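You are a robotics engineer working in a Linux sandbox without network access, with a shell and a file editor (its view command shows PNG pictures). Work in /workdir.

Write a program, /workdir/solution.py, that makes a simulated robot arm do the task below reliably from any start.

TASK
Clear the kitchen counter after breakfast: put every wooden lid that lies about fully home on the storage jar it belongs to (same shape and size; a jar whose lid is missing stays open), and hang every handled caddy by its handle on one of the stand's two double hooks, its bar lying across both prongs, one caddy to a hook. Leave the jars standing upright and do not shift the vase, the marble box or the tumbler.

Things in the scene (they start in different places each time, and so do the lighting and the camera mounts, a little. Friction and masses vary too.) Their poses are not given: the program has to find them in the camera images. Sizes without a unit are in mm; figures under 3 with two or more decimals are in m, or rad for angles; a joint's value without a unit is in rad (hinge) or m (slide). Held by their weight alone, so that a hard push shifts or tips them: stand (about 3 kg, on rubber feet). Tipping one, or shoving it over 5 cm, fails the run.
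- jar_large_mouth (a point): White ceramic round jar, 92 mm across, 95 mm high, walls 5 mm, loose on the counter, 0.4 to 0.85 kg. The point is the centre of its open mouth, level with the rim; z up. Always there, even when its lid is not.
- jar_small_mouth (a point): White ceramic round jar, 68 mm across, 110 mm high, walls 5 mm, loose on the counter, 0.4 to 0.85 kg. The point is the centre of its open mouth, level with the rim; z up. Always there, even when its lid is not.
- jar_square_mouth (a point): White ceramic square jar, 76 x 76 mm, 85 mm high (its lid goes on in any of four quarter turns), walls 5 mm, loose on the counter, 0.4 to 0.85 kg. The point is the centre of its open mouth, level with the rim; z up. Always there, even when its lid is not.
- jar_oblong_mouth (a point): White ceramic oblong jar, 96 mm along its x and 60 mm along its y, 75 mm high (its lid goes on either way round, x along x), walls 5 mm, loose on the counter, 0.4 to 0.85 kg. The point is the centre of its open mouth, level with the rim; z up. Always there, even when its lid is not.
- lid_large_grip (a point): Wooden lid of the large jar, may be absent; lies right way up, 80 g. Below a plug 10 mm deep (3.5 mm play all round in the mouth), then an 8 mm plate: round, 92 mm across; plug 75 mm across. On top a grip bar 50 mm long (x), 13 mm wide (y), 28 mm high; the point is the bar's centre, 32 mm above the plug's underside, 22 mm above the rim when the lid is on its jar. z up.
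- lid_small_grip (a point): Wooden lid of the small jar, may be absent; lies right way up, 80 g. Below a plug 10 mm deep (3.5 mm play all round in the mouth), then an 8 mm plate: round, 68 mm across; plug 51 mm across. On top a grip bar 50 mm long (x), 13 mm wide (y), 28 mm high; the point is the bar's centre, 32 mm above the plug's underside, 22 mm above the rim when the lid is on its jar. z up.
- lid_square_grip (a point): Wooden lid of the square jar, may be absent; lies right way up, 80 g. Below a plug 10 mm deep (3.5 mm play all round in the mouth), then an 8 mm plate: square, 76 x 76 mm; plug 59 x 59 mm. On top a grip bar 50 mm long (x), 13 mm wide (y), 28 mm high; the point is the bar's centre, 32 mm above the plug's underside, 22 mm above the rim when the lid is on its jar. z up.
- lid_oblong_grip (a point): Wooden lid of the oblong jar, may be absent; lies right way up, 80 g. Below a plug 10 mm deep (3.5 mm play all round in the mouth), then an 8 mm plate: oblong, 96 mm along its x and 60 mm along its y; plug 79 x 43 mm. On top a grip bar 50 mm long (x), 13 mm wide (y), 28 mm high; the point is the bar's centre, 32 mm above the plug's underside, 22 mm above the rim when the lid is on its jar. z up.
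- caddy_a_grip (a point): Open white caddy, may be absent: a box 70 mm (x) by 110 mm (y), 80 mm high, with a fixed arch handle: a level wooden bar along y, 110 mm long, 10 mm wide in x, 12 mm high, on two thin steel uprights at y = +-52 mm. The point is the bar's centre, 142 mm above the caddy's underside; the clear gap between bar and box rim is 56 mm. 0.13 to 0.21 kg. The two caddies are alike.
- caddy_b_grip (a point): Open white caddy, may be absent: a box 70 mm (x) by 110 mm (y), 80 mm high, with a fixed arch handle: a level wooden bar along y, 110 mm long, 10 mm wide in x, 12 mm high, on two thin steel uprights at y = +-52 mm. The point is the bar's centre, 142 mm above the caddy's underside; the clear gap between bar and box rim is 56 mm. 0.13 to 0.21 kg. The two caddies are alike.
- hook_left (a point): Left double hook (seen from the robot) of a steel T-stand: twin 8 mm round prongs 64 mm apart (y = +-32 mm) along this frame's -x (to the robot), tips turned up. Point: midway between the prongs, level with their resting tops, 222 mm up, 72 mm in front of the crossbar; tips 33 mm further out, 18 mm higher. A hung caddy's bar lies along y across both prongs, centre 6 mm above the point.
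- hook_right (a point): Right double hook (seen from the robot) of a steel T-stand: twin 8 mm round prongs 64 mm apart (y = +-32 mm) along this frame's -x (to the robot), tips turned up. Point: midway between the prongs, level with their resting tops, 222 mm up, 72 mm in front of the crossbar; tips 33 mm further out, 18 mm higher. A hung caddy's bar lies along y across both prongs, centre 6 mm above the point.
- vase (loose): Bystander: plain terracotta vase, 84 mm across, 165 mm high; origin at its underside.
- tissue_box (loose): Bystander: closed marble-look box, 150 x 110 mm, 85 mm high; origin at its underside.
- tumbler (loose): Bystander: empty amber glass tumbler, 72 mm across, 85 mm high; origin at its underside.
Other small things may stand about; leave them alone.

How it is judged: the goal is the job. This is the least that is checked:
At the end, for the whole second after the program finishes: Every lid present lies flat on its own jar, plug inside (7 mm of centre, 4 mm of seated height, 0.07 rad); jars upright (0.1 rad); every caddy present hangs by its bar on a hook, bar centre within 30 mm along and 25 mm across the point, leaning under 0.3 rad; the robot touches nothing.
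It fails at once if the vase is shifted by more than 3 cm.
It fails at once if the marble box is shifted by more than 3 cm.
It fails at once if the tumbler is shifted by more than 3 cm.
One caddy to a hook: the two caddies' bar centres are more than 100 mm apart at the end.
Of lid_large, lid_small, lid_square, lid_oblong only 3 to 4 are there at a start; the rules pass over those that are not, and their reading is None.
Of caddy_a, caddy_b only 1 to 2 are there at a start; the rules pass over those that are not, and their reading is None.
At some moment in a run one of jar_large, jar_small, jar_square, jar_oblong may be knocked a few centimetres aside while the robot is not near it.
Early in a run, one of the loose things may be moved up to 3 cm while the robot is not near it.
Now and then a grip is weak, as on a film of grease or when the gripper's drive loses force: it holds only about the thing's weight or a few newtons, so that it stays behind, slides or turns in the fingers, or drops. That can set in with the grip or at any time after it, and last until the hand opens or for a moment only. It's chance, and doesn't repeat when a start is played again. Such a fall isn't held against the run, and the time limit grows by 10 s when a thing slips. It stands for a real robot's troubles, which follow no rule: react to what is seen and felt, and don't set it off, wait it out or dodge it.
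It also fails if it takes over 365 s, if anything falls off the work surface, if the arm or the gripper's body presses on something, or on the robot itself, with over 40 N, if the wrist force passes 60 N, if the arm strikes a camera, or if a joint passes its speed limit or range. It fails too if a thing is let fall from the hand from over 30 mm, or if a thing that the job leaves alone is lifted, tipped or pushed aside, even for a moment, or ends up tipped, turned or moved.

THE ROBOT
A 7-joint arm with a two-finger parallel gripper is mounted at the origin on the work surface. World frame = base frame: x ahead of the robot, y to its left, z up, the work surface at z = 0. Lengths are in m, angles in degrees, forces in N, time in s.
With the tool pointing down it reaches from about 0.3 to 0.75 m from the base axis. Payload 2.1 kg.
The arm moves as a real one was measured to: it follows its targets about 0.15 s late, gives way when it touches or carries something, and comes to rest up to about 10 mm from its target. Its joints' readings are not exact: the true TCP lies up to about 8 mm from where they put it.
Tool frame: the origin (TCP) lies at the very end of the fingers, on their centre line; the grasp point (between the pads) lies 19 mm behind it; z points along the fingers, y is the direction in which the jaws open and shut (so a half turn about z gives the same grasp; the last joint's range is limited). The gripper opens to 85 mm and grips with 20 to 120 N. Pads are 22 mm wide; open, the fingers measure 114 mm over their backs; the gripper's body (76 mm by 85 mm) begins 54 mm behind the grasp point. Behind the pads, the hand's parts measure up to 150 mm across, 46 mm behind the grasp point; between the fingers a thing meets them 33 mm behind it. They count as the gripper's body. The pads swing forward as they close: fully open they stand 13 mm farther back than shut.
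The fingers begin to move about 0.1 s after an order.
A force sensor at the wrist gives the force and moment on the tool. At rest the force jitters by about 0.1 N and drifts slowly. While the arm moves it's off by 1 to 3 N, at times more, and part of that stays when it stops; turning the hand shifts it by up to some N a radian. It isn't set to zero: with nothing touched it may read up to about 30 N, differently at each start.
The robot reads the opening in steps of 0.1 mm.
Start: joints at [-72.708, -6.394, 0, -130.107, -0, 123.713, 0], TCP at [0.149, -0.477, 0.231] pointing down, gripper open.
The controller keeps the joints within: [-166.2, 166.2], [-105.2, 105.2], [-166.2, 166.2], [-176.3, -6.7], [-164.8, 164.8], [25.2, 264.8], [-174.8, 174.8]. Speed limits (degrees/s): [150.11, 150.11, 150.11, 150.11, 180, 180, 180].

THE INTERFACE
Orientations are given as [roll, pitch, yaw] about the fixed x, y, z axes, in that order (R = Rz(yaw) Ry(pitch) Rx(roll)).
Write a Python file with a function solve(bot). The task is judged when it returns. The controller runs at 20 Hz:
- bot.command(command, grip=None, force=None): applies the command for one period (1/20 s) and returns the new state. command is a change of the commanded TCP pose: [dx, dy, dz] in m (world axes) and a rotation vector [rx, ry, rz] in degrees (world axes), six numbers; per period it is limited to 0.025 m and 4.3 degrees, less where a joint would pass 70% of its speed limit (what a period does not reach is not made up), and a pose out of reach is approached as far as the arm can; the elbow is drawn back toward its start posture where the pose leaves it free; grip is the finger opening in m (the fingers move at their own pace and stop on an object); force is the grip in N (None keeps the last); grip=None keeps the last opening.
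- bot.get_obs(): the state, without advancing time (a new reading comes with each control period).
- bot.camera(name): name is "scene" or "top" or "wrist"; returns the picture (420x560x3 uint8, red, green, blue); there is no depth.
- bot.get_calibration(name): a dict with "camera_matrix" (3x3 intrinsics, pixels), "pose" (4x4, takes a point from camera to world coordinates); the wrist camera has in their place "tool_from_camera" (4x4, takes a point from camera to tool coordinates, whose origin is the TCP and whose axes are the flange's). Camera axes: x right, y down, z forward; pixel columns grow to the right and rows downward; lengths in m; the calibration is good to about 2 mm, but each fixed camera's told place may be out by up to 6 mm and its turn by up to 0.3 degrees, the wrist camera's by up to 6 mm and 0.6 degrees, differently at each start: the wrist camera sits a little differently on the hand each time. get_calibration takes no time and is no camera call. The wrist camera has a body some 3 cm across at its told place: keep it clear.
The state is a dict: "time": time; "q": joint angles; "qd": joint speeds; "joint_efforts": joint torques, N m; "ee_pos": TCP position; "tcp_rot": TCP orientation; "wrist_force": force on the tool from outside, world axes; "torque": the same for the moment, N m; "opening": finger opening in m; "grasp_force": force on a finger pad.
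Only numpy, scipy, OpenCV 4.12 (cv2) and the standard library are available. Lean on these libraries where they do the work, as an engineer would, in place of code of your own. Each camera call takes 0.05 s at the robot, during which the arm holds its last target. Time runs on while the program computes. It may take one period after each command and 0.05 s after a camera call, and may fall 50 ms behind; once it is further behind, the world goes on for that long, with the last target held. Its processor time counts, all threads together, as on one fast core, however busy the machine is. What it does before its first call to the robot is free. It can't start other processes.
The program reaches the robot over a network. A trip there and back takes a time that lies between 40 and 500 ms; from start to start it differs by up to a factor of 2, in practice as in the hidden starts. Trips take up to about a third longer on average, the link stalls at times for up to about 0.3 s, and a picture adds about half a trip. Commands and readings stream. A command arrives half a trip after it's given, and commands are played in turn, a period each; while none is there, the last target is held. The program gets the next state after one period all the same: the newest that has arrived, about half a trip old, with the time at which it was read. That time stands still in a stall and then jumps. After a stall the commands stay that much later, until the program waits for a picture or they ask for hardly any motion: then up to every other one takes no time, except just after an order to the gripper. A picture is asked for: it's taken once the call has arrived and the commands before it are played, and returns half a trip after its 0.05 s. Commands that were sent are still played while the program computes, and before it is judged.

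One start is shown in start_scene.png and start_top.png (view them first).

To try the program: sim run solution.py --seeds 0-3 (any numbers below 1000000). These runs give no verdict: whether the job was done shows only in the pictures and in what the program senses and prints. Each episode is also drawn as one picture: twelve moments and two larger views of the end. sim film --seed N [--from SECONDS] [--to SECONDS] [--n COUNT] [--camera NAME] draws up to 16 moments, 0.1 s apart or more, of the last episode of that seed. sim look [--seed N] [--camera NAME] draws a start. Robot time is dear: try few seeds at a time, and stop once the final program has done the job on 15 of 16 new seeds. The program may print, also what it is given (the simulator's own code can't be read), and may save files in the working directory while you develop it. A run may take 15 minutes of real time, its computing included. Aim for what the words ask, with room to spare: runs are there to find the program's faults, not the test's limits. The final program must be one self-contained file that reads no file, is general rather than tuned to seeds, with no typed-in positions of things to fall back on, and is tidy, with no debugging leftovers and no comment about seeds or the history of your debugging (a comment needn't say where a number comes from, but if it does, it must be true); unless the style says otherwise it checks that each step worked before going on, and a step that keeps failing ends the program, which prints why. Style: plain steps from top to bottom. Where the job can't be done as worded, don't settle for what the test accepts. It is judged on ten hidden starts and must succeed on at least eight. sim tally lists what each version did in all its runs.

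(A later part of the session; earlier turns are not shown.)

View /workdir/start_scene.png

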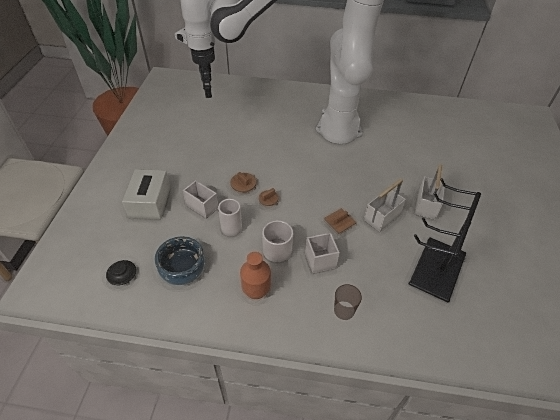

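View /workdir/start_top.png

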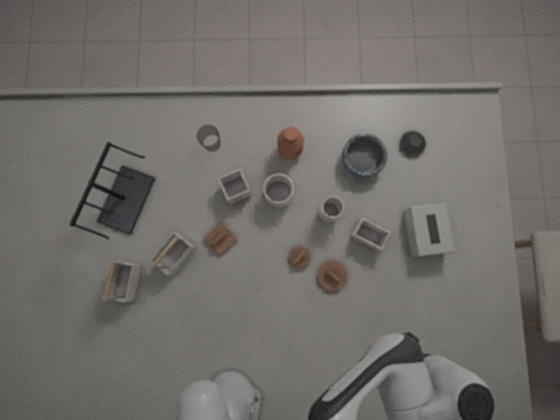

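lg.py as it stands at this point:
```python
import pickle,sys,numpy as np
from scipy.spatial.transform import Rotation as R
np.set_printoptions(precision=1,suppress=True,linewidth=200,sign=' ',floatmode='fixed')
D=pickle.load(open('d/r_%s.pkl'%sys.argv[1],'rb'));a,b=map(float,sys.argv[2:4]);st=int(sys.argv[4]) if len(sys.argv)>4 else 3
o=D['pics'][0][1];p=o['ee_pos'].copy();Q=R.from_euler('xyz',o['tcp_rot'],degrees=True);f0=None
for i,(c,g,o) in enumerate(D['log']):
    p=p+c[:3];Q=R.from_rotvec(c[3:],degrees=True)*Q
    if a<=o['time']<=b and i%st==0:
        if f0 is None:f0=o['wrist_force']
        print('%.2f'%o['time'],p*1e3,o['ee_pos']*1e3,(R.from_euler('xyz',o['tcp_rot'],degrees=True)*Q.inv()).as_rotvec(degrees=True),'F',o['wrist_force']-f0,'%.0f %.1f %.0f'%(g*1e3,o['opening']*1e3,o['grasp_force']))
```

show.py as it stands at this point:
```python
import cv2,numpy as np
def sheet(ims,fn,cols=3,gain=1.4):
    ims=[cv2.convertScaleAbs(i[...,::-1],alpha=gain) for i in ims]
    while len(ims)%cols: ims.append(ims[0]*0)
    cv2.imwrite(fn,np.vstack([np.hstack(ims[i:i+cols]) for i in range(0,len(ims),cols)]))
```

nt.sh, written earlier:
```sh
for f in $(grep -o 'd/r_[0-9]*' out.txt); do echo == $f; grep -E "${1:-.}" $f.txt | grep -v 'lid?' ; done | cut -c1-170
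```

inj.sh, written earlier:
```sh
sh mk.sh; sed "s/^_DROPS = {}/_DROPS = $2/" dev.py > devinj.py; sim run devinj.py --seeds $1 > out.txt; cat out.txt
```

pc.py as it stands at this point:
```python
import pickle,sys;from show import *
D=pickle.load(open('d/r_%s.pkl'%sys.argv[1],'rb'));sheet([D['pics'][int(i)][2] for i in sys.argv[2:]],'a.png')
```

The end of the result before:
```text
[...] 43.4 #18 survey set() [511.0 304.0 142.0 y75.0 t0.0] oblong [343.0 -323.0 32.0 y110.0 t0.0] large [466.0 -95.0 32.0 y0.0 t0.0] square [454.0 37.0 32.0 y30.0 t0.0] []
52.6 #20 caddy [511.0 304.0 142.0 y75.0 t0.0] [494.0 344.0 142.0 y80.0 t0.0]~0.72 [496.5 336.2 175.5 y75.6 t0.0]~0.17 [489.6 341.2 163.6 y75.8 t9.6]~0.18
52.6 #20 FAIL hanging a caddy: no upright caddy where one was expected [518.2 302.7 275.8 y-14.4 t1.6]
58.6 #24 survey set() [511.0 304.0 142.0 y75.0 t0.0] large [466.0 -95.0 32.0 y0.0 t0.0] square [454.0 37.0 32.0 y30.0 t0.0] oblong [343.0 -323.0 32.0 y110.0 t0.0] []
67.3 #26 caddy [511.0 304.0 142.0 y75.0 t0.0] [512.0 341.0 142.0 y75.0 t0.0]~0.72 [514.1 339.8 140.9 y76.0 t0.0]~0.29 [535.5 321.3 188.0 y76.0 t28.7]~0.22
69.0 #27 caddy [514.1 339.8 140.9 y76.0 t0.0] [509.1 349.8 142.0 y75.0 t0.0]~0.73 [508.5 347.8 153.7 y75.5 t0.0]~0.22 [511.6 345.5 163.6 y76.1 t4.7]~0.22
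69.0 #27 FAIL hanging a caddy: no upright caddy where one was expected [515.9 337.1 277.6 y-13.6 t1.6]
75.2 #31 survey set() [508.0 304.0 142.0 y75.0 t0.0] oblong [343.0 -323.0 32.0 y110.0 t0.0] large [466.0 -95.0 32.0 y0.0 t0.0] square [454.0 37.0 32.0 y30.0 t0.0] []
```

```bash
cd /workdir; python3 pc.py 34897 7 9 11 12 13 14; python3 lg.py 34897 18.9 21 2
```

View /workdir/a.png

```text
19.00 [ 413.9  262.9  249.7] [ 361.4  303.9  246.2] [ 0.9 -0.1  8.9] F [ 0.0  0.0  0.0] 0 8.8 58
19.10 [ 426.9  250.6  249.7] [ 370.7  295.3  247.1] [ 1.0 -0.2  9.6] F [-1.1 -0.3  0.6] 0 8.8 58
19.19 [ 437.5  239.8  249.7] [ 382.8  285.0  247.9] [ 1.1 -0.3  9.6] F [ 1.0 -1.4  0.5] 0 8.8 58
19.30 [ 445.0  231.8  249.7] [ 399.0  271.3  248.0] [ 1.2 -0.4  8.6] F [ 0.9 -0.2  0.8] 22 8.8 58
19.40 [ 448.8  227.6  249.7] [ 413.6  258.5  247.6] [ 1.2 -0.4  7.0] F [ 2.1  0.2  0.3] 22 8.8 58
19.49 [ 449.3  227.0  249.7] [ 425.6  247.7  247.0] [ 1.2 -0.3  5.1] F [ 0.8 -0.9  0.4] 22 8.8 58
19.58 [ 449.3  227.0  249.7] [ 435.7  238.6  246.8] [ 1.2 -0.4  3.4] F [ 1.9 -1.2  2.0] 22 14.8 0
19.70 [ 449.3  227.0  249.7] [ 445.0  231.1  248.0] [ 1.3 -0.5  1.9] F [ 1.5 -1.2  2.2] 0 21.9 0
19.79 [ 449.3  227.0  249.7] [ 448.1  228.4  248.5] [ 1.3 -0.5  1.2] F [ 1.2 -1.0  2.4] 0 21.9 0
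19.87 [ 449.3  227.0  249.7] [ 448.5  228.3  248.6] [ 1.3 -0.5  1.0] F [ 0.7 -0.2  2.5] 0 21.9 0
19.97 [ 449.3  227.0  249.7] [ 448.3  228.2  248.4] [ 1.3 -0.5  0.8] F [ 0.7 -0.5  2.5] 0 18.5 0
20.57 [ 448.8  227.6  249.7] [ 448.0  228.8  248.4] [ 1.2 -0.5  0.7] F [ 0.8 -0.6  2.6] 36 0.0 0
20.65 [ 448.8  227.6  249.7] [ 448.0  228.8  248.5] [ 1.2 -0.5  0.7] F [ 0.7 -0.5  2.4] 36 0.0 0
20.77 [ 448.8  227.6  249.7] [ 448.0  228.8  248.5] [ 1.2 -0.5  0.7] F [ 0.9 -0.6  2.4] 36 0.0 0
20.87 [ 448.8  227.6  249.7] [ 447.7  229.2  248.4] [ 1.2 -0.5  0.7] F [ 0.8 -0.6  2.3] 36 8.4 0
20.94 [ 448.8  227.6  249.7] [ 447.6  229.4  248.4] [ 1.2 -0.5  0.8] F [ 0.7 -0.7  2.5] 36 19.6 0
```

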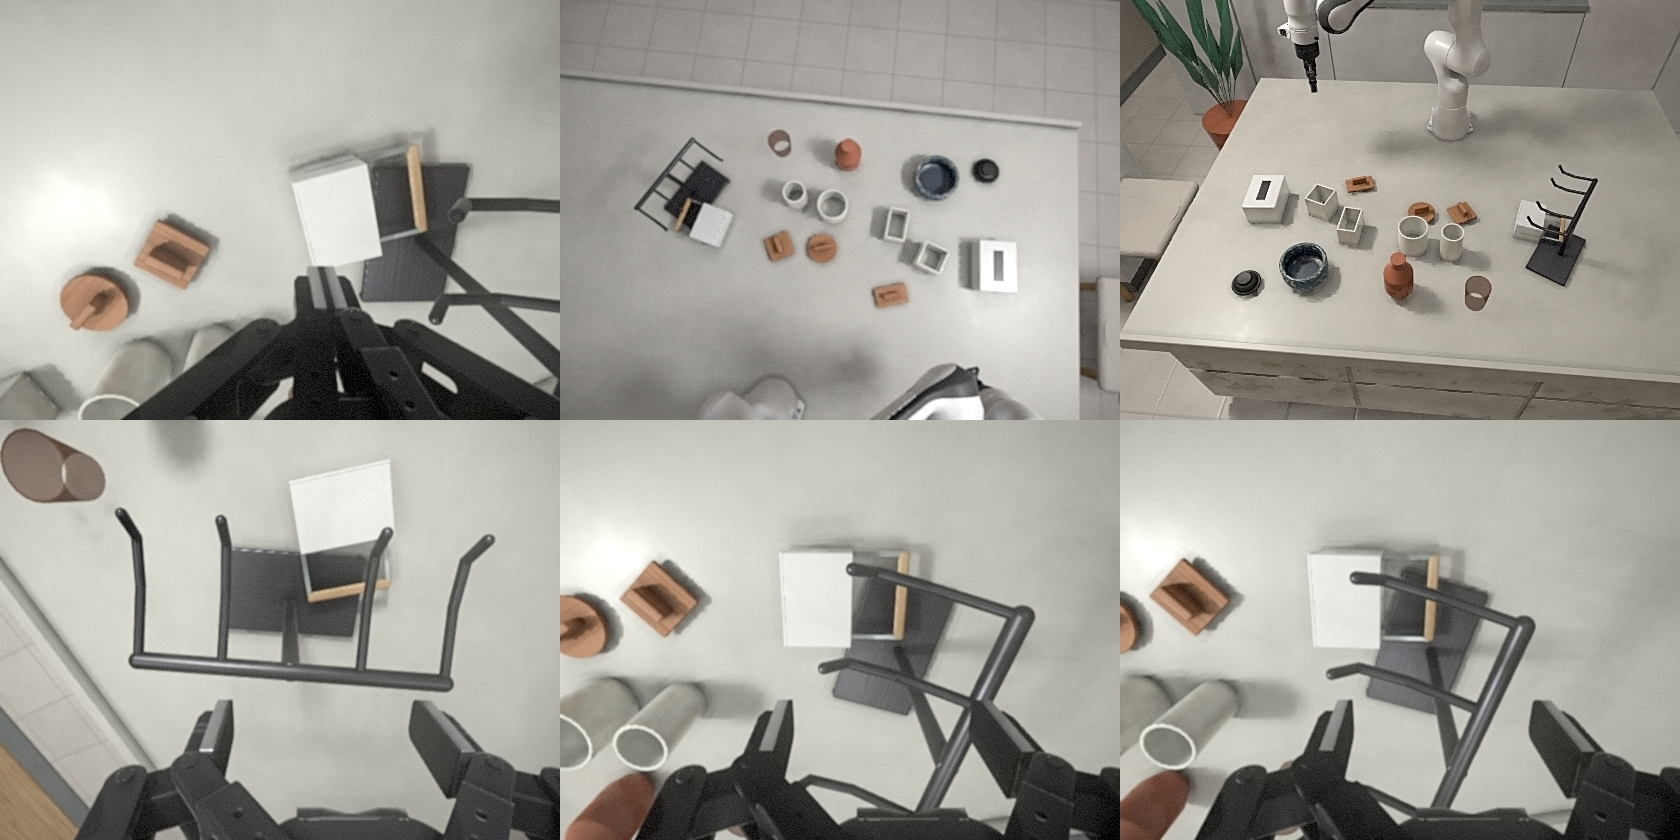

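```bash
cd /workdir; sh inj.sh 16-17 '{1: 7.2, 3: 2.7, 6: 4.8}'; sh nt.sh 'INJ|FAIL|survey|fallen|on jar|hung|caddy|grasp|seat|again'
```

```text
seed 16: ran (157.44 s, 9.36 s of it while the program computed)
  peaks (forces smoothed over 0.04 s; joint_speed as a share of its limit): {'wrist_N': 11.32, 'joint_speed': 0.44}
  printed:
    26 s, hanging a caddy: it slipped out of the fingers
    88 s, closing the oblong jar: it slipped out of the fingers
    110 s, closing the oblong jar: the fingers closed to 0 mm, not on the bar
    134 s, closing the oblong jar: the fingers closed to 0 mm, not on the bar
    149 s, closing the oblong jar: the lid has fallen over, its grip bar is out of reach
    Giving up: closing the oblong jar: the lid has fallen over, its grip bar is out of reach
    d/r_34897
seed 17: ran (229.67 s, 6.74 s of it while the program computed)
  peaks (forces smoothed over 0.04 s; joint_speed as a share of its limit): {'wrist_N': 26.79, 'joint_speed': 0.51}
  printed:
    26 s, hanging a caddy: it slipped out of the fingers
    85 s, closing the small jar: it slipped out of the fingers
    165 s, closing the square jar: it slipped out of the fingers
    Done: 3 lids on their jars, 1 caddies hung.
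    d/r_37607
seed 16 drawn, picture: /workdir/pics/film_35_16.png
seed 17 drawn, picture: /workdir/pics/film_35_17.png
2 run
== d/r_34897
2.4 #4 survey set() [343.0 307.0 142.0 y75.0 t0.0] large [463.0 -95.0 32.0 y0.0 t0.0] oblong [343.0 -323.0 32.0 y110.0 t0.0] square [454.0 37.0 32.0 y30.0 t0.0] []
11.6 #6 caddy [343.0 307.0 142.0 y75.0 t0.0] [350.0 305.0 142.0 y75.0 t0.0]~0.97 [348.4 306.0 146.9 y76.2 t0.0]~0.59 [347.9 306.0 146.8 y76.2 t0.5]~0.62
11.6 #6 grasp [348.4 306.0 128.9 y-13.8 t0.0] 0.064
24.6 #7 INJECT [480.93 278.43 254.03]
25.5 #7 FAIL hanging a caddy: it slipped out of the fingers [501.3 316.3 255.0 y-29.7 t0.6]
32.7 #11 survey set() [492.2 311.7 228.0 y60.0 t0.0] oblong [343.0 -323.0 32.0 y110.0 t0.0] square [454.0 37.0 32.0 y30.0 t0.0] large [466.0 -95.0 32.0 y0.0 t0.0] []
41.5 #13 caddy [492.2 311.7 228.0 y60.0 t0.0] [496.2 309.7 228.0 y60.0 t0.0]~0.97 [497.8 309.2 235.3 y59.9 t0.0]~0.53 [500.5 307.6 234.4 y60.0 t3.4]~0.47
61.6 #17 jar again [598.6 -114.4 101.7 y-10.8 t0.0]~0.58 [-0.3 0.0 0.0 y0.0 t0.0] 0.319 [598.7 -114.6 101.7 y-0.0 t0.0]~0.49
68.5 #17 seat [0.9 -0.3 -3.3 y0.1 t0.2] [1.4 -0.3 -2.9 y0.1 t0.3]
71.4 #18 on jar [599.4 -115.1 123.4 y-10.4 t1.2]~0.92 [1.0 -0.4 -0.3 y0.4 t1.2]
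86.5 #21 INJECT [ 419.32 -330.6   189.02]
87.5 #21 FAIL closing the oblong jar: it slipped out of the fingers [565.5 -315.4 188.1 y-10.3 t2.9]
92.2 #25 survey {1} oblong [571.0 -314.0 97.0 y35.0 t0.0] square [454.0 37.0 32.0 y30.0 t0.0] ['oblong']
102.4 #28 fallen [571.0 -314.0 97.0 y35.0 t0.0] [579.2 -316.8 102.9 y-146.2 t0.5]~0.89
109.9 #28 FAIL closing the oblong jar: the fingers closed to 0 mm, not on the bar [578.9 -316.7 102.5 y33.6 t0.5]
115.9 #32 survey {1} oblong [571.0 -314.0 97.0 y35.0 t0.0] square [454.0 37.0 32.0 y30.0 t0.0] ['oblong']
126.5 #35 fallen [571.0 -314.0 97.0 y35.0 t0.0] [579.1 -316.8 102.8 y-146.2 t0.2]~0.89
133.7 #35 FAIL closing the oblong jar: the fingers closed to 0 mm, not on the bar [579.6 -317.0 102.3 y33.4 t0.4]
140.0 #39 survey {1} square [454.0 37.0 32.0 y30.0 t0.0] oblong [571.0 -314.0 97.0 y35.0 t0.0] ['oblong']
150.6 #42 fallen [571.0 -314.0 97.0 y35.0 t0.0] [579.2 -317.1 68.3 y-146.2 t0.6]~0.96
150.6 #42 FAIL closing the oblong jar: the lid has fallen over, its grip bar is out of reach [578.8 -314.5 190.1 y38.8 t0.9]
155.9 #46 survey {1} square [454.0 37.0 32.0 y30.0 t0.0] oblong [571.0 -314.0 97.0 y35.0 t0.0] ['oblong']
== d/r_37607
2.2 #4 survey set() [427.0 184.0 142.0 y60.0 t0.0] large [460.0 55.0 32.0 y0.0 t0.0] small [454.0 -92.0 32.0 y0.0 t0.0] square [415.0 -206.0 32.0 y40.0 t0.0] []
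11.8 #6 caddy [427.0 184.0 142.0 y60.0 t0.0] [437.0 179.0 142.0 y55.0 t0.0]~0.99 [437.2 178.4 146.3 y56.7 t0.0]~0.55 [436.5 178.6 146.0 y56.8 t0.7]~0.57
11.8 #6 grasp [437.2 178.4 128.3 y-33.3 t0.0] 0.067
24.8 #7 INJECT [503.08 319.7  254.52]
25.7 #7 FAIL hanging a caddy: it slipped out of the fingers [510.7 326.8 255.5 y-33.5 t0.4]
32.4 #11 survey set() [499.9 332.5 228.0 y60.0 t0.0] large [460.0 55.0 32.0 y0.0 t0.0] small [454.0 -92.0 32.0 y0.0 t0.0] square [415.0 -206.0 32.0 y40.0 t0.0] []
41.1 #13 caddy [499.9 332.5 228.0 y60.0 t0.0] [509.9 327.5 228.0 y55.0 t0.0]~0.99 [506.5 329.8 233.5 y56.3 t0.0]~0.47 [505.4 330.0 234.5 y56.6 t0.9]~0.49
59.3 #17 jar again [619.0 17.1 101.5 y1.5 t0.0]~0.55 [-0.1 0.9 -0.0 y-0.0 t0.0] 0.266 [618.9 17.4 101.5 y0.0 t0.0]~0.48
65.6 #17 seat [0.7 0.3 -0.6 y0.0 t0.3] [1.1 0.2 -0.3 y0.0 t0.3]
68.5 #18 on jar [620.2 16.5 122.4 y1.4 t0.3]~0.87 [1.2 -0.6 -1.1 y-0.1 t0.3]
83.9 #21 INJECT [ 545.27 -132.98  189.87]
84.7 #21 FAIL closing the small jar: it slipped out of the fingers [627.8 -172.6 184.7 y-16.9 t2.3]
90.2 #25 survey {1} square [415.0 -206.0 32.0 y40.0 t0.0] small [607.0 -158.0 132.0 y0.0 t0.0] ['small']
101.3 #28 fallen [607.0 -158.0 132.0 y0.0 t0.0] [621.2 -172.5 142.5 y147.2 t20.1]~1.00
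136.5 #32 jar again [621.9 -171.7 116.9 y-15.4 t0.0]~0.70 [-0.2 0.1 0.0 y-0.0 t0.0] 0.451 [621.8 -171.7 116.9 y-0.0 t0.0]~0.77
143.0 #32 seat [3.0 -0.1 -1.4 y-0.2 t0.2] [3.1 0.3 -0.9 y-0.1 t0.2]
146.0 #33 on jar [624.5 -173.0 137.0 y-15.0 t0.5]~0.89 [2.9 -0.5 -1.9 y0.5 t0.5]
164.3 #37 jar again [425.5 -430.7 91.3 y-53.4 t0.0]~0.68 [-0.1 0.0 -0.0 y-0.3 t0.0] 0.267 [451.0 -411.7 91.3 y36.5 t0.0]~0.26
164.7 #37 INJECT [ 423.88 -433.42  155.26]
165.5 #37 FAIL closing the square jar: it slipped out of the fingers [425.7 -435.4 143.1 y-53.9 t1.5]
169.2 #41 survey {1} square [415.0 -422.0 107.0 y35.0 t0.0] ['square']
178.8 #44 fallen [415.0 -422.0 107.0 y35.0 t0.0] [422.2 -432.4 111.8 y125.4 t1.1]~1.05
215.1 #48 jar again [427.4 -433.4 91.3 y-54.3 t0.0]~0.51 [-0.2 0.1 -0.0 y0.2 t0.0] 0.288 [455.0 -413.4 91.3 y35.8 t0.0]~0.24
221.7 #48 seat [1.1 0.6 -0.9 y-0.1 t0.4] [1.6 0.8 -0.5 y-0.2 t0.5]
224.7 #49 on jar [428.4 -434.9 111.9 y-54.5 t0.6]~0.88 [1.8 -0.0 -1.4 y-0.2 t0.6]
228.1 #53 survey {1} []
```

```bash
cd /workdir; python3 -c "
import pickle;from show import *
L=[]
for n in (34897,37607):
    D=pickle.load(open('d/r_%d.pkl'%n,'rb'));L+=[D['pics'][i][2] for i in (26,27,28)]
sheet(L,'a.png')"; cp d/r_34897.pkl d/r_1.pkl; cp d/r_37607.pkl d/r_2.pkl
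cat > st.py <<'E'
import pickle,sys,re,numpy as np
np.set_printoptions(precision=1,suppress=True)
for n in (sys.argv[1:] or re.findall(r'd/r_(\d+)',open('out.txt').read())):
    D=pickle.load(open('d/r_%s.pkl'%n,'rb'));L=D['log'];t=np.array([o['time'] for c,g,o in L]);P=np.array([o['ee_pos'] for c,g,o in L]);Fo=np.array([o['wrist_force'] for c,g,o in L])
    s=''
    for tt,i,x in D['notes']:
        if x[0]=='aim':
            k=np.where((t>tt-8)&(t<tt)&(P[:,2]<x[1][2,3]+.0095))[0]
            s+=str(((P[k[0]]-x[1][:3,3])@x[1][:3,:3])[:2]*1e3) if len(k) else '[rim]'
    f=np.linalg.norm(Fo-np.median(Fo,0),axis=1)
    weak=[];k=0
    for c,g,o in L:
        k=k+1 if g==0 and o['opening']<.0145 else 0
        if k>3 and o['grasp_force']<35: weak.append(round(o['time']))
    print(n,s,'peak %.0f@%.1f'%(f.max(),t[f.argmax()]),'weak',sorted(set(weak)))
E
python3 st.py 34897 37607 37001 34843 37487 34502 35765 37235 36922 34548
```

View /workdir/a.png

```text
34897 [-0.   0.3] peak 22@84.3 weak [59, 60, 61, 62, 63, 64, 65, 66, 67, 68, 86, 110, 134]
37607 [ 0.3 -0.1][ 1.3 -0.2][-0.  0.] peak 27@195.9 weak [82, 83, 84]
37001  peak 24@45.0 weak [108]
34843  peak 20@101.6 weak [104, 105, 106, 107, 108, 109, 110, 111, 112, 113, 114]
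37487  peak 12@72.8 weak [47, 48, 49, 50, 51, 52, 53, 54, 55, 56, 57, 58]
34502  peak 14@81.0 weak []
35765  peak 22@132.1 weak [78, 79, 80, 81, 82, 83, 84, 85, 86, 87]
37235  peak 18@133.1 weak [133, 134, 135, 136, 137, 138, 139, 140, 141, 142, 143]
36922  peak 26@198.5 weak [89]
34548  peak 26@76.5 weak [107, 108, 109, 110, 111, 112, 113, 114, 115, 116]
```

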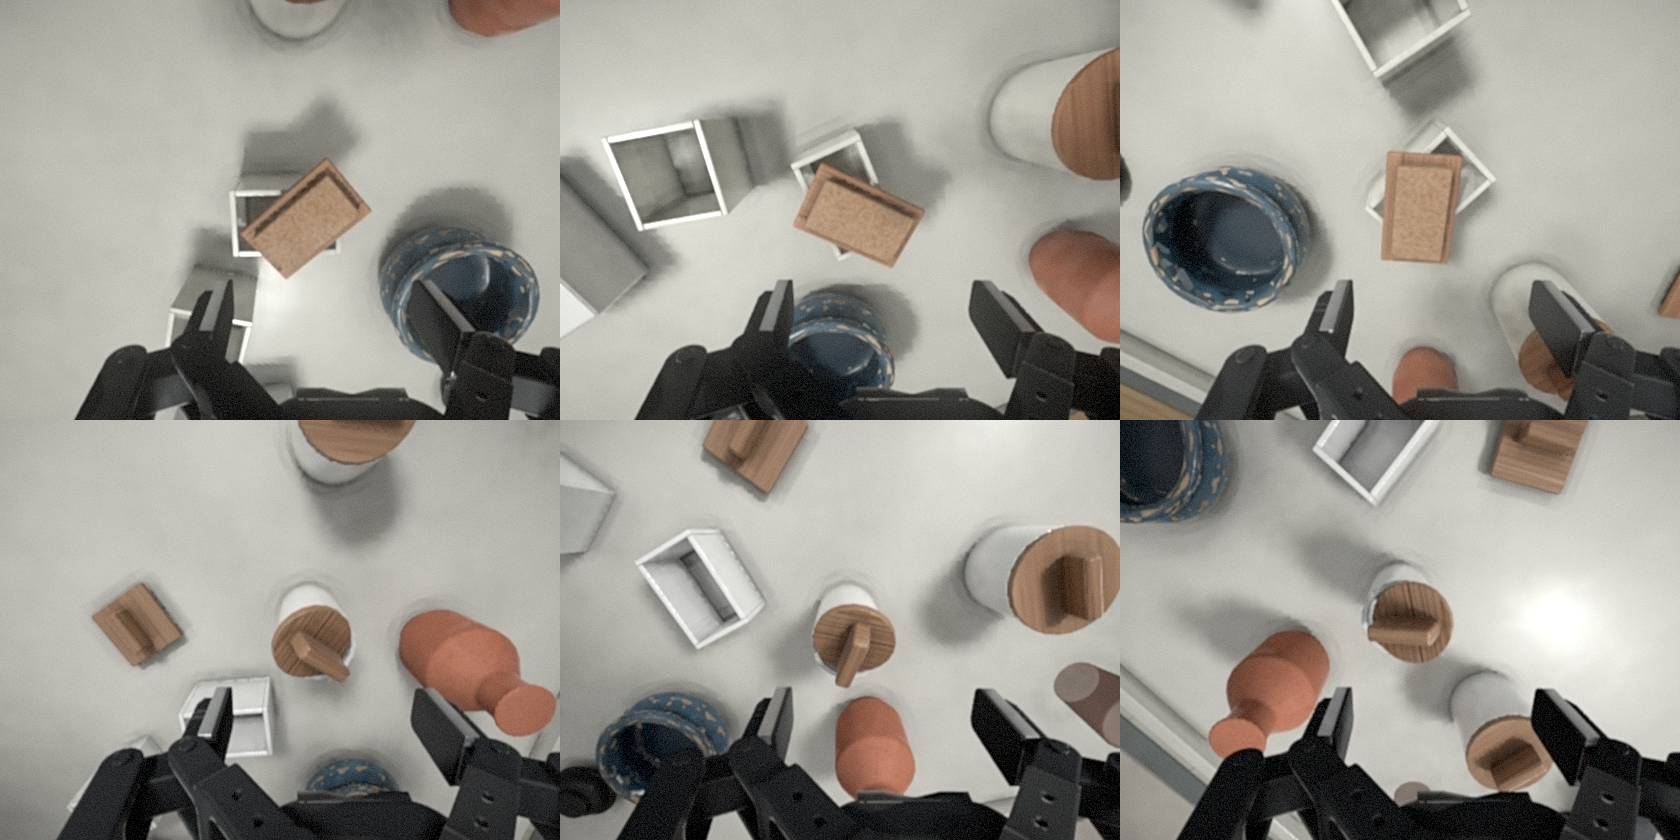

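```bash
cd /workdir; python3 lg.py 34843 101 106 3; python3 lg.py 37487 46 49 4; python3 lg.py 34548 105.5 108 4;python3 lg.py 35765 77 80 5; python3 lg.py 37235 132 135 5; echo; python3 lg.py 34548 75.9 76.9 1;  python3 lg.py 37607 194 198 4; grep -E 'held|plate' d/r_34843.txt
```

```text
101.12 [ 438.7 -203.7   19.4] [ 433.4 -204.2   30.6] [-0.6  1.6  0.0] F [ 0.0  0.0  0.0] 34 34.0 0
101.25 [ 438.9 -203.5   16.2] [ 433.4 -203.9   27.9] [-0.5  1.6  0.1] F [ 0.2 -0.3  0.1] 34 34.0 0
101.41 [ 439.1 -203.4   12.9] [ 433.4 -203.3   24.5] [-0.5  1.5  0.1] F [ 0.0  0.2  0.2] 34 34.0 0
101.55 [ 439.3 -203.4    9.7] [ 433.4 -203.0   21.5] [-0.4  1.5  0.1] F [ 0.3  0.1  0.1] 34 34.0 0
101.71 [ 439.4 -203.4    8.6] [ 433.9 -203.2   21.0] [-0.4  1.3  0.0] F [-1.1  0.4  5.4] 34 34.0 3
101.86 [ 439.4 -203.4    8.6] [ 434.1 -203.3   20.9] [-0.4  1.3 -0.1] F [-1.9  0.7  8.8] 34 34.0 4
102.02 [ 439.4 -203.4    8.6] [ 434.4 -203.4   20.9] [-0.4  1.2 -0.1] F [-2.1  0.9 10.9] 34 34.0 5
102.17 [ 439.4 -203.4    8.6] [ 434.5 -203.4   20.8] [-0.4  1.2 -0.1] F [-2.2  0.9 10.9] 34 34.0 5
102.29 [ 439.4 -203.4   21.2] [ 434.5 -203.4   20.9] [-0.4  1.2 -0.1] F [-2.2  0.9 10.9] 34 34.0 5
102.47 [ 439.4 -203.4   21.2] [ 434.5 -203.4   20.9] [-0.4  1.2 -0.1] F [-2.3  0.9 10.9] 34 34.0 5
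102.53 [ 439.4 -203.4   21.2] [ 434.9 -203.6   21.2] [-0.4  1.1 -0.1] F [-0.2  0.2  1.6] 34 34.0 1
102.74 [ 439.4 -203.4   21.2] [ 435.2 -203.3   21.2] [-0.4  1.1 -0.1] F [ 0.2 -0.1  0.3] 34 34.0 0
102.92 [ 439.4 -203.4   27.2] [ 435.2 -203.4   21.3] [-0.4  1.1 -0.1] F [ 0.2 -0.1  0.3] 34 34.0 0
103.03 [ 439.4 -203.4   27.2] [ 435.2 -203.4   21.2] [-0.4  1.1 -0.1] F [ 0.1  0.0  0.5] 34 34.0 0
103.22 [ 439.4 -203.4   27.2] [ 435.3 -203.4   21.3] [-0.4  1.1 -0.1] F [-0.1  0.1  0.2] 34 34.0 0
103.38 [ 439.4 -203.4   27.2] [ 437.5 -204.3   22.6] [-0.5  0.9 -0.1] F [ 0.5  0.1  0.4] 34 34.0 0
103.47 [ 439.4 -203.4   27.2] [ 438.0 -204.5   22.9] [-0.5  0.8 -0.1] F [ 0.3 -0.1  0.1] 34 34.0 0
103.66 [ 439.4 -203.4   27.2] [ 438.0 -204.5   22.9] [-0.5  0.8 -0.1] F [ 0.1  0.1  0.1] 0 34.0 0
103.83 [ 439.4 -203.4   27.2] [ 438.0 -204.5   22.9] [-0.5  0.8 -0.1] F [ 0.3  0.2  0.1] 0 34.0 0
103.97 [ 439.4 -203.4   27.2] [ 438.0 -204.5   22.9] [-0.5  0.8 -0.1] F [ 0.2  0.1  0.1] 0 25.7 0
104.12 [ 439.4 -203.4   27.2] [ 438.4 -204.7   23.6] [-0.6  0.7 -0.1] F [ 0.3 -0.1 -0.4] 0 12.0 59
104.26 [ 439.4 -203.4   28.1] [ 438.5 -204.8   23.6] [-0.6  0.7 -0.1] F [ 0.3  0.2 -0.8] 0 12.0 59
104.39 [ 439.4 -203.4   41.1] [ 438.5 -204.8   23.6] [-0.6  0.7 -0.1] F [ 0.1  0.3 -1.0] 0 12.5 27
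104.58 [ 439.4 -203.4   67.4] [ 438.5 -204.7   23.6] [-0.6  0.7 -0.1] F [ 0.4  0.1 -0.7] 0 12.5 26
104.68 [ 439.4 -203.4  101.6] [ 438.9 -205.0   24.4] [-0.6  0.7 -0.1] F [ 0.3  0.2 -1.3] 0 12.5 26
104.87 [ 439.4 -203.4  136.9] [ 444.3 -207.3   38.6] [-1.0 -0.2 -0.1] F [ 0.4  1.4 -1.9] 0 12.5 26
105.02 [ 439.4 -203.4  166.5] [ 448.1 -208.9   68.0] [-1.1 -0.6 -0.1] F [ 0.9 -0.4 -1.4] 0 12.5 26
105.17 [ 439.4 -203.4  184.4] [ 449.2 -209.1  110.1] [-1.1 -0.8 -0.1] F [ 0.3 -0.5 -0.0] 0 12.5 26
105.32 [ 440.2 -203.8  188.0] [ 447.5 -207.9  145.9] [-1.0 -0.9 -0.1] F [ 1.6  0.1 -0.2] 0 12.5 26
105.47 [ 451.4 -210.1  188.0] [ 444.8 -206.5  174.4] [-0.9 -0.9 -0.6] F [ 0.6  0.1  0.8] 0 12.5 26
105.62 [ 473.9 -223.0  188.0] [ 443.1 -205.6  185.7] [-0.8 -0.7 -1.4] F [ 0.3  0.1  1.1] 0 12.5 26
105.74 [ 503.6 -240.4  188.0] [ 443.0 -205.6  186.6] [-0.7 -0.7 -2.5] F [-0.2  0.3 -1.2] 0 12.5 26
105.92 [ 535.1 -259.3  188.0] [ 455.5 -212.4  190.8] [-1.0 -1.3 -3.5] F [-1.2  0.5 -1.2] 0 12.5 26
46.02 [466.0 -93.4  27.2] [461.7 -92.7  21.6] [-0.1  0.9 -0.6] F [ 0.0  0.0  0.0] 34 34.0 0
46.23 [466.0 -93.4  27.2] [461.7 -92.7  21.6] [-0.1  0.8 -0.6] F [-0.2  0.1 -0.3] 34 34.0 0
46.42 [466.0 -93.4  27.2] [464.9 -93.3  23.3] [-0.2  0.5 -0.6] F [ 0.3  0.0  0.0] 34 34.0 0
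46.60 [466.0 -93.4  27.2] [465.2 -93.3  23.5] [-0.1  0.5 -0.6] F [-0.0  0.0 -0.2] 0 34.0 0
46.82 [466.0 -93.4  27.2] [465.2 -93.3  23.5] [-0.1  0.5 -0.6] F [ 0.0 -0.1 -0.1] 0 34.0 0
47.02 [466.0 -93.4  27.2] [465.5 -93.3  23.9] [-0.1  0.5 -0.6] F [ 0.8 -0.1  0.1] 0 12.0 59
47.22 [466.0 -93.4  28.1] [465.7 -93.5  24.2] [-0.1  0.4 -0.6] F [ 0.2  0.0 -0.9] 0 12.0 59
47.42 [466.0 -93.4  48.5] [465.7 -93.4  24.2] [-0.1  0.4 -0.6] F [-0.0 -0.1 -0.8] 0 12.6 18
47.62 [466.0 -93.4  89.4] [467.4 -93.6  26.6] [-0.2  0.1 -0.6] F [-0.0  0.4 -2.5] 0 12.6 18
47.83 [466.0 -93.4 136.4] [475.0 -94.5  54.1] [-0.2 -0.8 -0.6] F [ 0.2  0.4 -2.6] 0 12.6 18
48.02 [466.0 -93.4 173.3] [477.8 -94.2 103.0] [-0.0 -1.2 -0.6] F [-0.9 -0.7 -0.0] 0 12.6 18
48.22 [466.0 -93.4 187.2] [475.1 -93.0 152.4] [ 0.2 -1.3 -0.6] F [ 0.3 -0.0 -0.2] 0 12.6 18
48.42 [474.6 -90.9 187.2] [470.9 -91.8 178.0] [ 0.2 -1.2  2.1] F [-0.3  0.3 -0.7] 0 12.6 18
48.62 [498.6 -83.2 187.2] [470.7 -91.7 183.2] [ 0.1 -1.0  9.5] F [-0.0 -0.1 -0.8] 0 12.6 18
48.83 [533.9 -69.7 187.2] [477.0 -89.0 187.3] [-0.4 -1.5 18.4] F [-0.8 -0.5 -0.9] 0 12.6 18
105.62 [466.0 -94.0  28.0] [464.9 -92.9  23.4] [ 0.7  0.6  0.4] F [ 0.0  0.0  0.0] 34 34.0 0
105.82 [466.0 -94.0  28.0] [464.9 -92.9  23.4] [ 0.7  0.6  0.4] F [-0.1  0.1 -0.3] 0 34.0 0
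106.03 [466.0 -94.0  28.0] [464.8 -92.9  23.4] [ 0.7  0.6  0.4] F [ 0.0  0.1 -0.3] 0 28.1 0
106.22 [466.0 -94.0  28.0] [465.5 -93.1  24.3] [ 0.7  0.5  0.4] F [ 0.1  0.0 -0.8] 0 12.0 59
106.42 [466.0 -94.0  31.9] [465.5 -93.0  24.3] [ 0.7  0.5  0.4] F [-0.0  0.1 -0.9] 0 12.0 59
106.60 [466.0 -94.0  60.7] [465.5 -93.1  24.3] [ 0.7  0.5  0.4] F [ 0.0 -0.0 -0.9] 0 12.2 45
106.82 [466.0 -94.0 107.4] [469.8 -93.9  32.2] [ 0.5 -0.3  0.4] F [ 0.3  0.0 -1.8] 0 12.8 12
107.03 [466.0 -94.0 154.0] [476.4 -95.7  72.2] [ 0.3 -0.9  0.4] F [ 0.7  0.5 -2.2] 0 12.8 12
107.22 [466.0 -94.0 182.9] [476.5 -96.2 125.9] [ 0.0 -1.1  0.4] F [ 0.4  0.2 -0.7] 0 12.8 12
107.42 [468.2 -94.8 186.8] [472.2 -95.6 169.7] [-0.1 -1.1  0.2] F [-0.2  0.6  1.7] 0 12.8 12
107.62 [ 485.4 -101.0  186.8] [469.1 -95.2 185.4] [-0.0 -0.9 -0.9] F [-0.4  0.1  0.1] 0 12.8 12
107.82 [ 516.9 -112.9  186.8] [472.0 -96.0 186.4] [ 0.0 -1.1 -3.0] F [-0.8  0.7 -1.1] 0 12.8 12
77.16 [ 487.9   38.2   26.8] [ 486.5   38.6   24.2] [ 0.5  0.4  0.2] F [ 0.0  0.0  0.0] 0 21.9 0
77.42 [ 487.9   38.2   26.8] [ 487.1   38.6   24.9] [ 0.5  0.3  0.2] F [ 0.3  0.1 -0.4] 0 12.0 59
77.67 [ 487.9   38.2   48.1] [ 487.1   38.6   24.9] [ 0.5  0.3  0.2] F [ 0.2  0.0 -0.8] 0 12.8 15
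77.92 [ 487.9   38.2  100.7] [ 489.9   38.8   28.2] [ 0.5 -0.1  0.2] F [ 0.0  0.1 -1.7] 0 12.8 15
78.14 [ 487.9   38.2  156.4] [ 497.5   39.0   61.1] [ 0.4 -0.9  0.2] F [ 0.8 -0.0 -1.4] 0 12.8 15
78.42 [ 487.9   38.2  185.5] [ 497.5   38.5  135.1] [ 0.3 -1.2  0.2] F [-0.1  0.9 -0.9] 0 12.8 15
78.65 [ 494.4   33.7  186.4] [ 493.5   37.8  175.9] [ 0.2 -1.1 -0.1] F [-0.3 -0.9 -0.2] 0 12.8 15
78.92 [ 518.7   15.0  186.4] [ 491.2   37.0  184.6] [ 0.2 -0.9 -1.3] F [ 0.1  0.4 -0.9] 0 12.8 15
79.16 [554.9 -17.5 186.4] [ 502.3   27.1  187.9] [ 0.4 -1.5 -3.1] F [-0.4  1.0 -1.3] 0 12.8 15
79.41 [593.6 -59.9 186.4] [533.5  -0.5 188.7] [ 0.3 -2.0 -3.9] F [-0.3  0.5 -1.2] 0 12.8 15
79.67 [ 626.0 -103.5  186.4] [573.4 -43.4 188.0] [-0.3 -2.0 -3.8] F [ 0.5 -0.7 -0.3] 0 12.8 15
79.90 [ 646.7 -136.5  186.4] [606.6 -87.3 187.6] [-1.1 -1.9 -3.1] F [ 0.6 -1.1 -0.4] 0 12.8 15
132.09 [ 439.3 -217.3   28.9] [ 436.0 -214.1   21.4] [ 1.1  0.7  0.4] F [ 0.0  0.0  0.0] 34 34.0 0
132.35 [ 439.3 -217.3   28.9] [ 437.2 -214.6   22.3] [ 1.0  0.5  0.4] F [-0.2 -0.1 -0.1] 34 34.0 0
132.59 [ 439.3 -217.3   28.9] [ 439.2 -215.6   24.3] [ 0.9  0.3  0.4] F [-0.1 -0.0 -0.2] 34 34.0 0
132.85 [ 439.3 -217.3   28.9] [ 439.2 -215.6   24.3] [ 0.9  0.3  0.4] F [ 0.0  0.1 -0.1] 0 34.0 0
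133.08 [ 439.3 -217.3   28.9] [ 439.2 -215.6   24.3] [ 0.9  0.3  0.4] F [-3.6  2.2 17.1] 0 12.2 38
133.33 [ 439.3 -217.3   32.7] [ 439.7 -215.8   25.1] [ 0.8  0.2  0.4] F [-0.2  0.1 -1.1] 0 12.0 59
133.59 [ 439.3 -217.3   72.1] [ 439.7 -215.9   25.1] [ 0.8  0.2  0.4] F [-0.1  0.1 -1.1] 0 12.5 28
133.85 [ 439.3 -217.3  132.4] [ 446.0 -219.0   44.5] [ 0.3 -0.8  0.4] F [ 0.0 -0.7 -2.4] 0 12.5 28
134.09 [ 439.3 -217.3  178.5] [ 449.2 -221.0   98.5] [ 0.0 -1.1  0.4] F [ 0.3  0.4 -0.8] 0 12.5 28
134.34 [ 440.8 -219.6  187.1] [ 446.4 -220.1  161.4] [-0.1 -1.2 -0.4] F [ 0.4 -0.2  0.6] 0 12.5 28
134.59 [ 456.2 -244.3  187.1] [ 442.4 -218.4  185.9] [ 0.1 -1.2 -9.1] F [-0.2  0.4  0.0] 0 12.5 28
134.82 [ 479.8 -288.8  187.1] [ 445.4 -224.6  187.5] [  0.4  -1.8 -21.2] F [-1.2  0.8 -0.5] 0 12.5 28

75.92 [ 475.1   39.5   27.9] [ 474.0   40.6   23.5] [ 0.2  0.5 -1.0] F [ 0.0  0.0  0.0] 34 34.0 0
75.99 [ 475.1   39.5   27.9] [ 474.3   40.7   23.7] [ 0.2  0.5 -1.1] F [-0.0  0.0 -0.1] 34 34.0 0
76.03 [ 475.1   39.5   27.9] [ 474.3   40.6   23.7] [ 0.2  0.5 -1.0] F [ 0.0  0.0 -0.2] 34 34.0 0
76.09 [ 475.1   39.5   27.9] [ 474.3   40.6   23.7] [ 0.2  0.5 -1.0] F [ 0.0 -0.1 -0.4] 34 34.0 0
76.12 [ 475.1   39.5   27.9] [ 474.3   40.6   23.7] [ 0.2  0.5 -1.0] F [ 0.2  0.0 -0.2] 0 34.0 0
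76.16 [ 475.1   39.5   27.9] [ 474.3   40.6   23.7] [ 0.2  0.5 -1.0] F [-0.0 -0.0 -0.3] 0 34.0 0
76.24 [ 475.1   39.5   27.9] [ 474.3   40.6   23.7] [ 0.2  0.5 -1.0] F [-0.0  0.0 -0.3] 0 34.0 0
76.27 [ 475.1   39.5   27.9] [ 474.3   40.7   23.7] [ 0.2  0.5 -1.0] F [ 0.1 -0.0 -0.1] 0 34.0 0
76.33 [ 475.1   39.5   27.9] [ 474.3   40.6   23.7] [ 0.2  0.5 -1.0] F [ 0.1 -0.0 -0.3] 0 34.0 0
76.39 [ 475.1   39.5   27.9] [ 474.3   40.6   23.7] [ 0.2  0.5 -1.0] F [ 0.1  0.0 -0.4] 0 26.9 0
76.45 [ 475.1   39.5   27.9] [ 474.3   40.7   23.7] [ 0.2  0.5 -1.0] F [-0.3 -0.1 -0.1] 0 18.2 0
76.49 [ 475.1   39.5   27.9] [ 474.3   40.7   23.7] [ 0.2  0.5 -1.0] F [-7.0 -0.9 24.5] 0 12.2 41
76.54 [ 475.1   39.5   27.9] [ 474.9   40.7   24.5] [ 0.2  0.4 -1.0] F [ 0.8 -0.0 -0.3] 0 12.0 59
76.59 [ 475.1   39.5   27.9] [ 474.9   40.7   24.5] [ 0.2  0.4 -1.0] F [-0.1 -0.2 -1.2] 0 12.0 59
76.64 [ 475.1   39.5   27.9] [ 474.9   40.7   24.6] [ 0.2  0.4 -1.0] F [ 0.1 -0.0 -0.9] 0 12.0 59
76.68 [ 475.1   39.5   28.9] [ 474.9   40.7   24.6] [ 0.2  0.4 -1.0] F [ 0.1 -0.1 -1.2] 0 12.0 59
76.74 [ 475.1   39.5   31.8] [ 474.9   40.7   24.6] [ 0.2  0.4 -1.0] F [-0.0 -0.1 -1.3] 0 12.0 59
76.80 [ 475.1   39.5   36.5] [ 474.9   40.7   24.6] [ 0.2  0.4 -1.0] F [-0.0 -0.1 -0.9] 0 12.0 59
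76.84 [ 475.1   39.5   43.1] [ 474.9   40.7   24.5] [ 0.2  0.4 -1.0] F [ 0.1 -0.0 -1.0] 0 12.0 59
76.87 [ 475.1   39.5   51.1] [ 474.9   40.7   24.6] [ 0.2  0.4 -1.0] F [ 0.2 -0.1 -0.9] 0 12.0 59
194.06 [ 418.8 -208.8   37.5] [ 417.6 -203.7   51.3] [ 1.9  0.6 -1.2] F [ 0.0  0.0  0.0] 0 11.3 60
194.26 [ 418.2 -209.4   32.5] [ 416.6 -204.3   46.4] [ 1.9  0.5 -0.8] F [ 0.2  0.1  0.1] 0 11.3 60
194.45 [ 417.9 -209.7   27.5] [ 415.7 -205.1   41.6] [ 1.9  0.6 -0.3] F [ 0.2 -0.1 -0.2] 0 11.3 60
194.65 [ 417.8 -209.9   22.5] [ 415.0 -205.8   36.6] [ 1.7  0.6  0.4] F [ 0.3 -0.4  0.0] 0 11.3 60
194.70 [ 417.8 -210.0   17.5] [ 414.9 -205.9   35.4] [ 1.7  0.6  0.6] F [-0.1  0.4  1.4] 0 11.3 61
195.04 [ 417.8 -210.0   16.3] [ 415.3 -205.8   34.7] [ 1.2  0.6  0.7] F [-3.8  2.9 14.7] 0 11.3 62
195.25 [ 417.8 -210.0   16.3] [ 415.2 -205.8   34.5] [ 1.1  0.6  0.6] F [-6.1  4.2 22.6] 0 11.3 63
195.45 [ 417.8 -210.0   16.3] [ 415.1 -205.8   34.5] [ 1.1  0.6  0.6] F [-7.0  4.6 25.8] 0 11.4 64
195.66 [ 417.8 -210.0   36.3] [ 415.1 -205.8   34.5] [ 1.0  0.7  0.6] F [-7.0  4.8 26.0] 0 11.4 64
195.82 [ 417.8 -210.0   36.3] [ 415.2 -205.7   34.5] [ 1.0  0.7  0.6] F [-7.0  4.8 26.1] 0 11.4 64
195.94 [ 417.8 -210.0   36.3] [ 415.3 -205.8   34.7] [ 1.0  0.6  0.6] F [-3.2  2.7 12.5] 0 11.3 62
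196.26 [ 417.8 -210.0   36.3] [ 415.0 -207.2   35.0] [ 1.0  0.6  0.4] F [ 0.1  0.2  0.6] 0 11.3 60
196.43 [ 417.8 -210.0   36.3] [ 415.1 -207.2   35.0] [ 1.0  0.6  0.4] F [ 0.1  0.1  0.6] 50 11.3 60
196.66 [ 417.8 -210.0   36.3] [ 415.1 -207.2   35.0] [ 1.0  0.6  0.4] F [ 0.0  0.0  0.5] 50 16.1 0
196.84 [ 417.8 -210.0   36.3] [ 414.9 -207.4   35.0] [ 0.9  0.6  0.4] F [-0.1 -0.1  0.8] 50 43.4 0
197.06 [ 417.8 -210.0   36.3] [ 415.0 -207.4   35.0] [ 0.9  0.6  0.4] F [ 0.1 -0.1  0.7] 50 50.0 0
197.26 [ 417.8 -210.0   53.0] [ 414.9 -207.4   35.0] [ 0.9  0.6  0.4] F [ 0.1  0.0  0.7] 85 50.0 0
197.45 [ 417.8 -210.0  112.7] [ 415.1 -207.5   35.1] [ 0.9  0.6  0.4] F [-0.4 -0.1  0.5] 85 55.9 0
197.65 [ 417.8 -210.0  172.4] [ 424.1 -212.2   51.3] [ 0.3 -0.6  0.4] F [-0.3 -0.5 -0.9] 85 83.4 0
197.85 [ 418.1 -210.9  189.0] [ 432.2 -217.3  117.5] [-0.4 -1.2  0.5] F [-0.8 -0.8 -0.0] 85 85.0 0
22.5 #7 held [592.0 166.2 264.9 y55.3 t1.9]~0.73 [-2.1 0.4 16.3 y90.0 t0.5]
50.3 #11 held [447.0 262.0 267.2 y55.8 t2.3]~0.68 [-3.3 0.4 20.9 y90.1 t0.8]
77.5 #15 plate [-0.6 0.3 -21.9 y0.1 t0.1] [4.0 -2.8 -18.1 y0.1 t0.7] 11.996
81.5 #16 held [1.1 0.2 11.9 y-0.2 t0.0]~0.88 [1.1 0.2 12.0 y-0.2 t0.0]~0.88
104.2 #20 plate [0.2 -0.2 -18.5 y0.1 t0.3] [4.4 0.7 -15.7 y0.1 t0.8] 12.987
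107.9 #21 held [-1.4 0.4 13.1 y0.0 t0.0]~0.86 [-1.5 0.3 13.4 y0.0 t0.0]~0.84
133.6 #25 plate [0.1 0.5 -19.4 y-0.2 t0.4] [0.8 5.2 -15.7 y-0.2 t1.0] 12.022
140.2 #26 held [-2.0 0.1 13.2 y0.0 t0.0]~0.74 [-2.2 -0.1 14.0 y0.0 t0.0]~0.79
```

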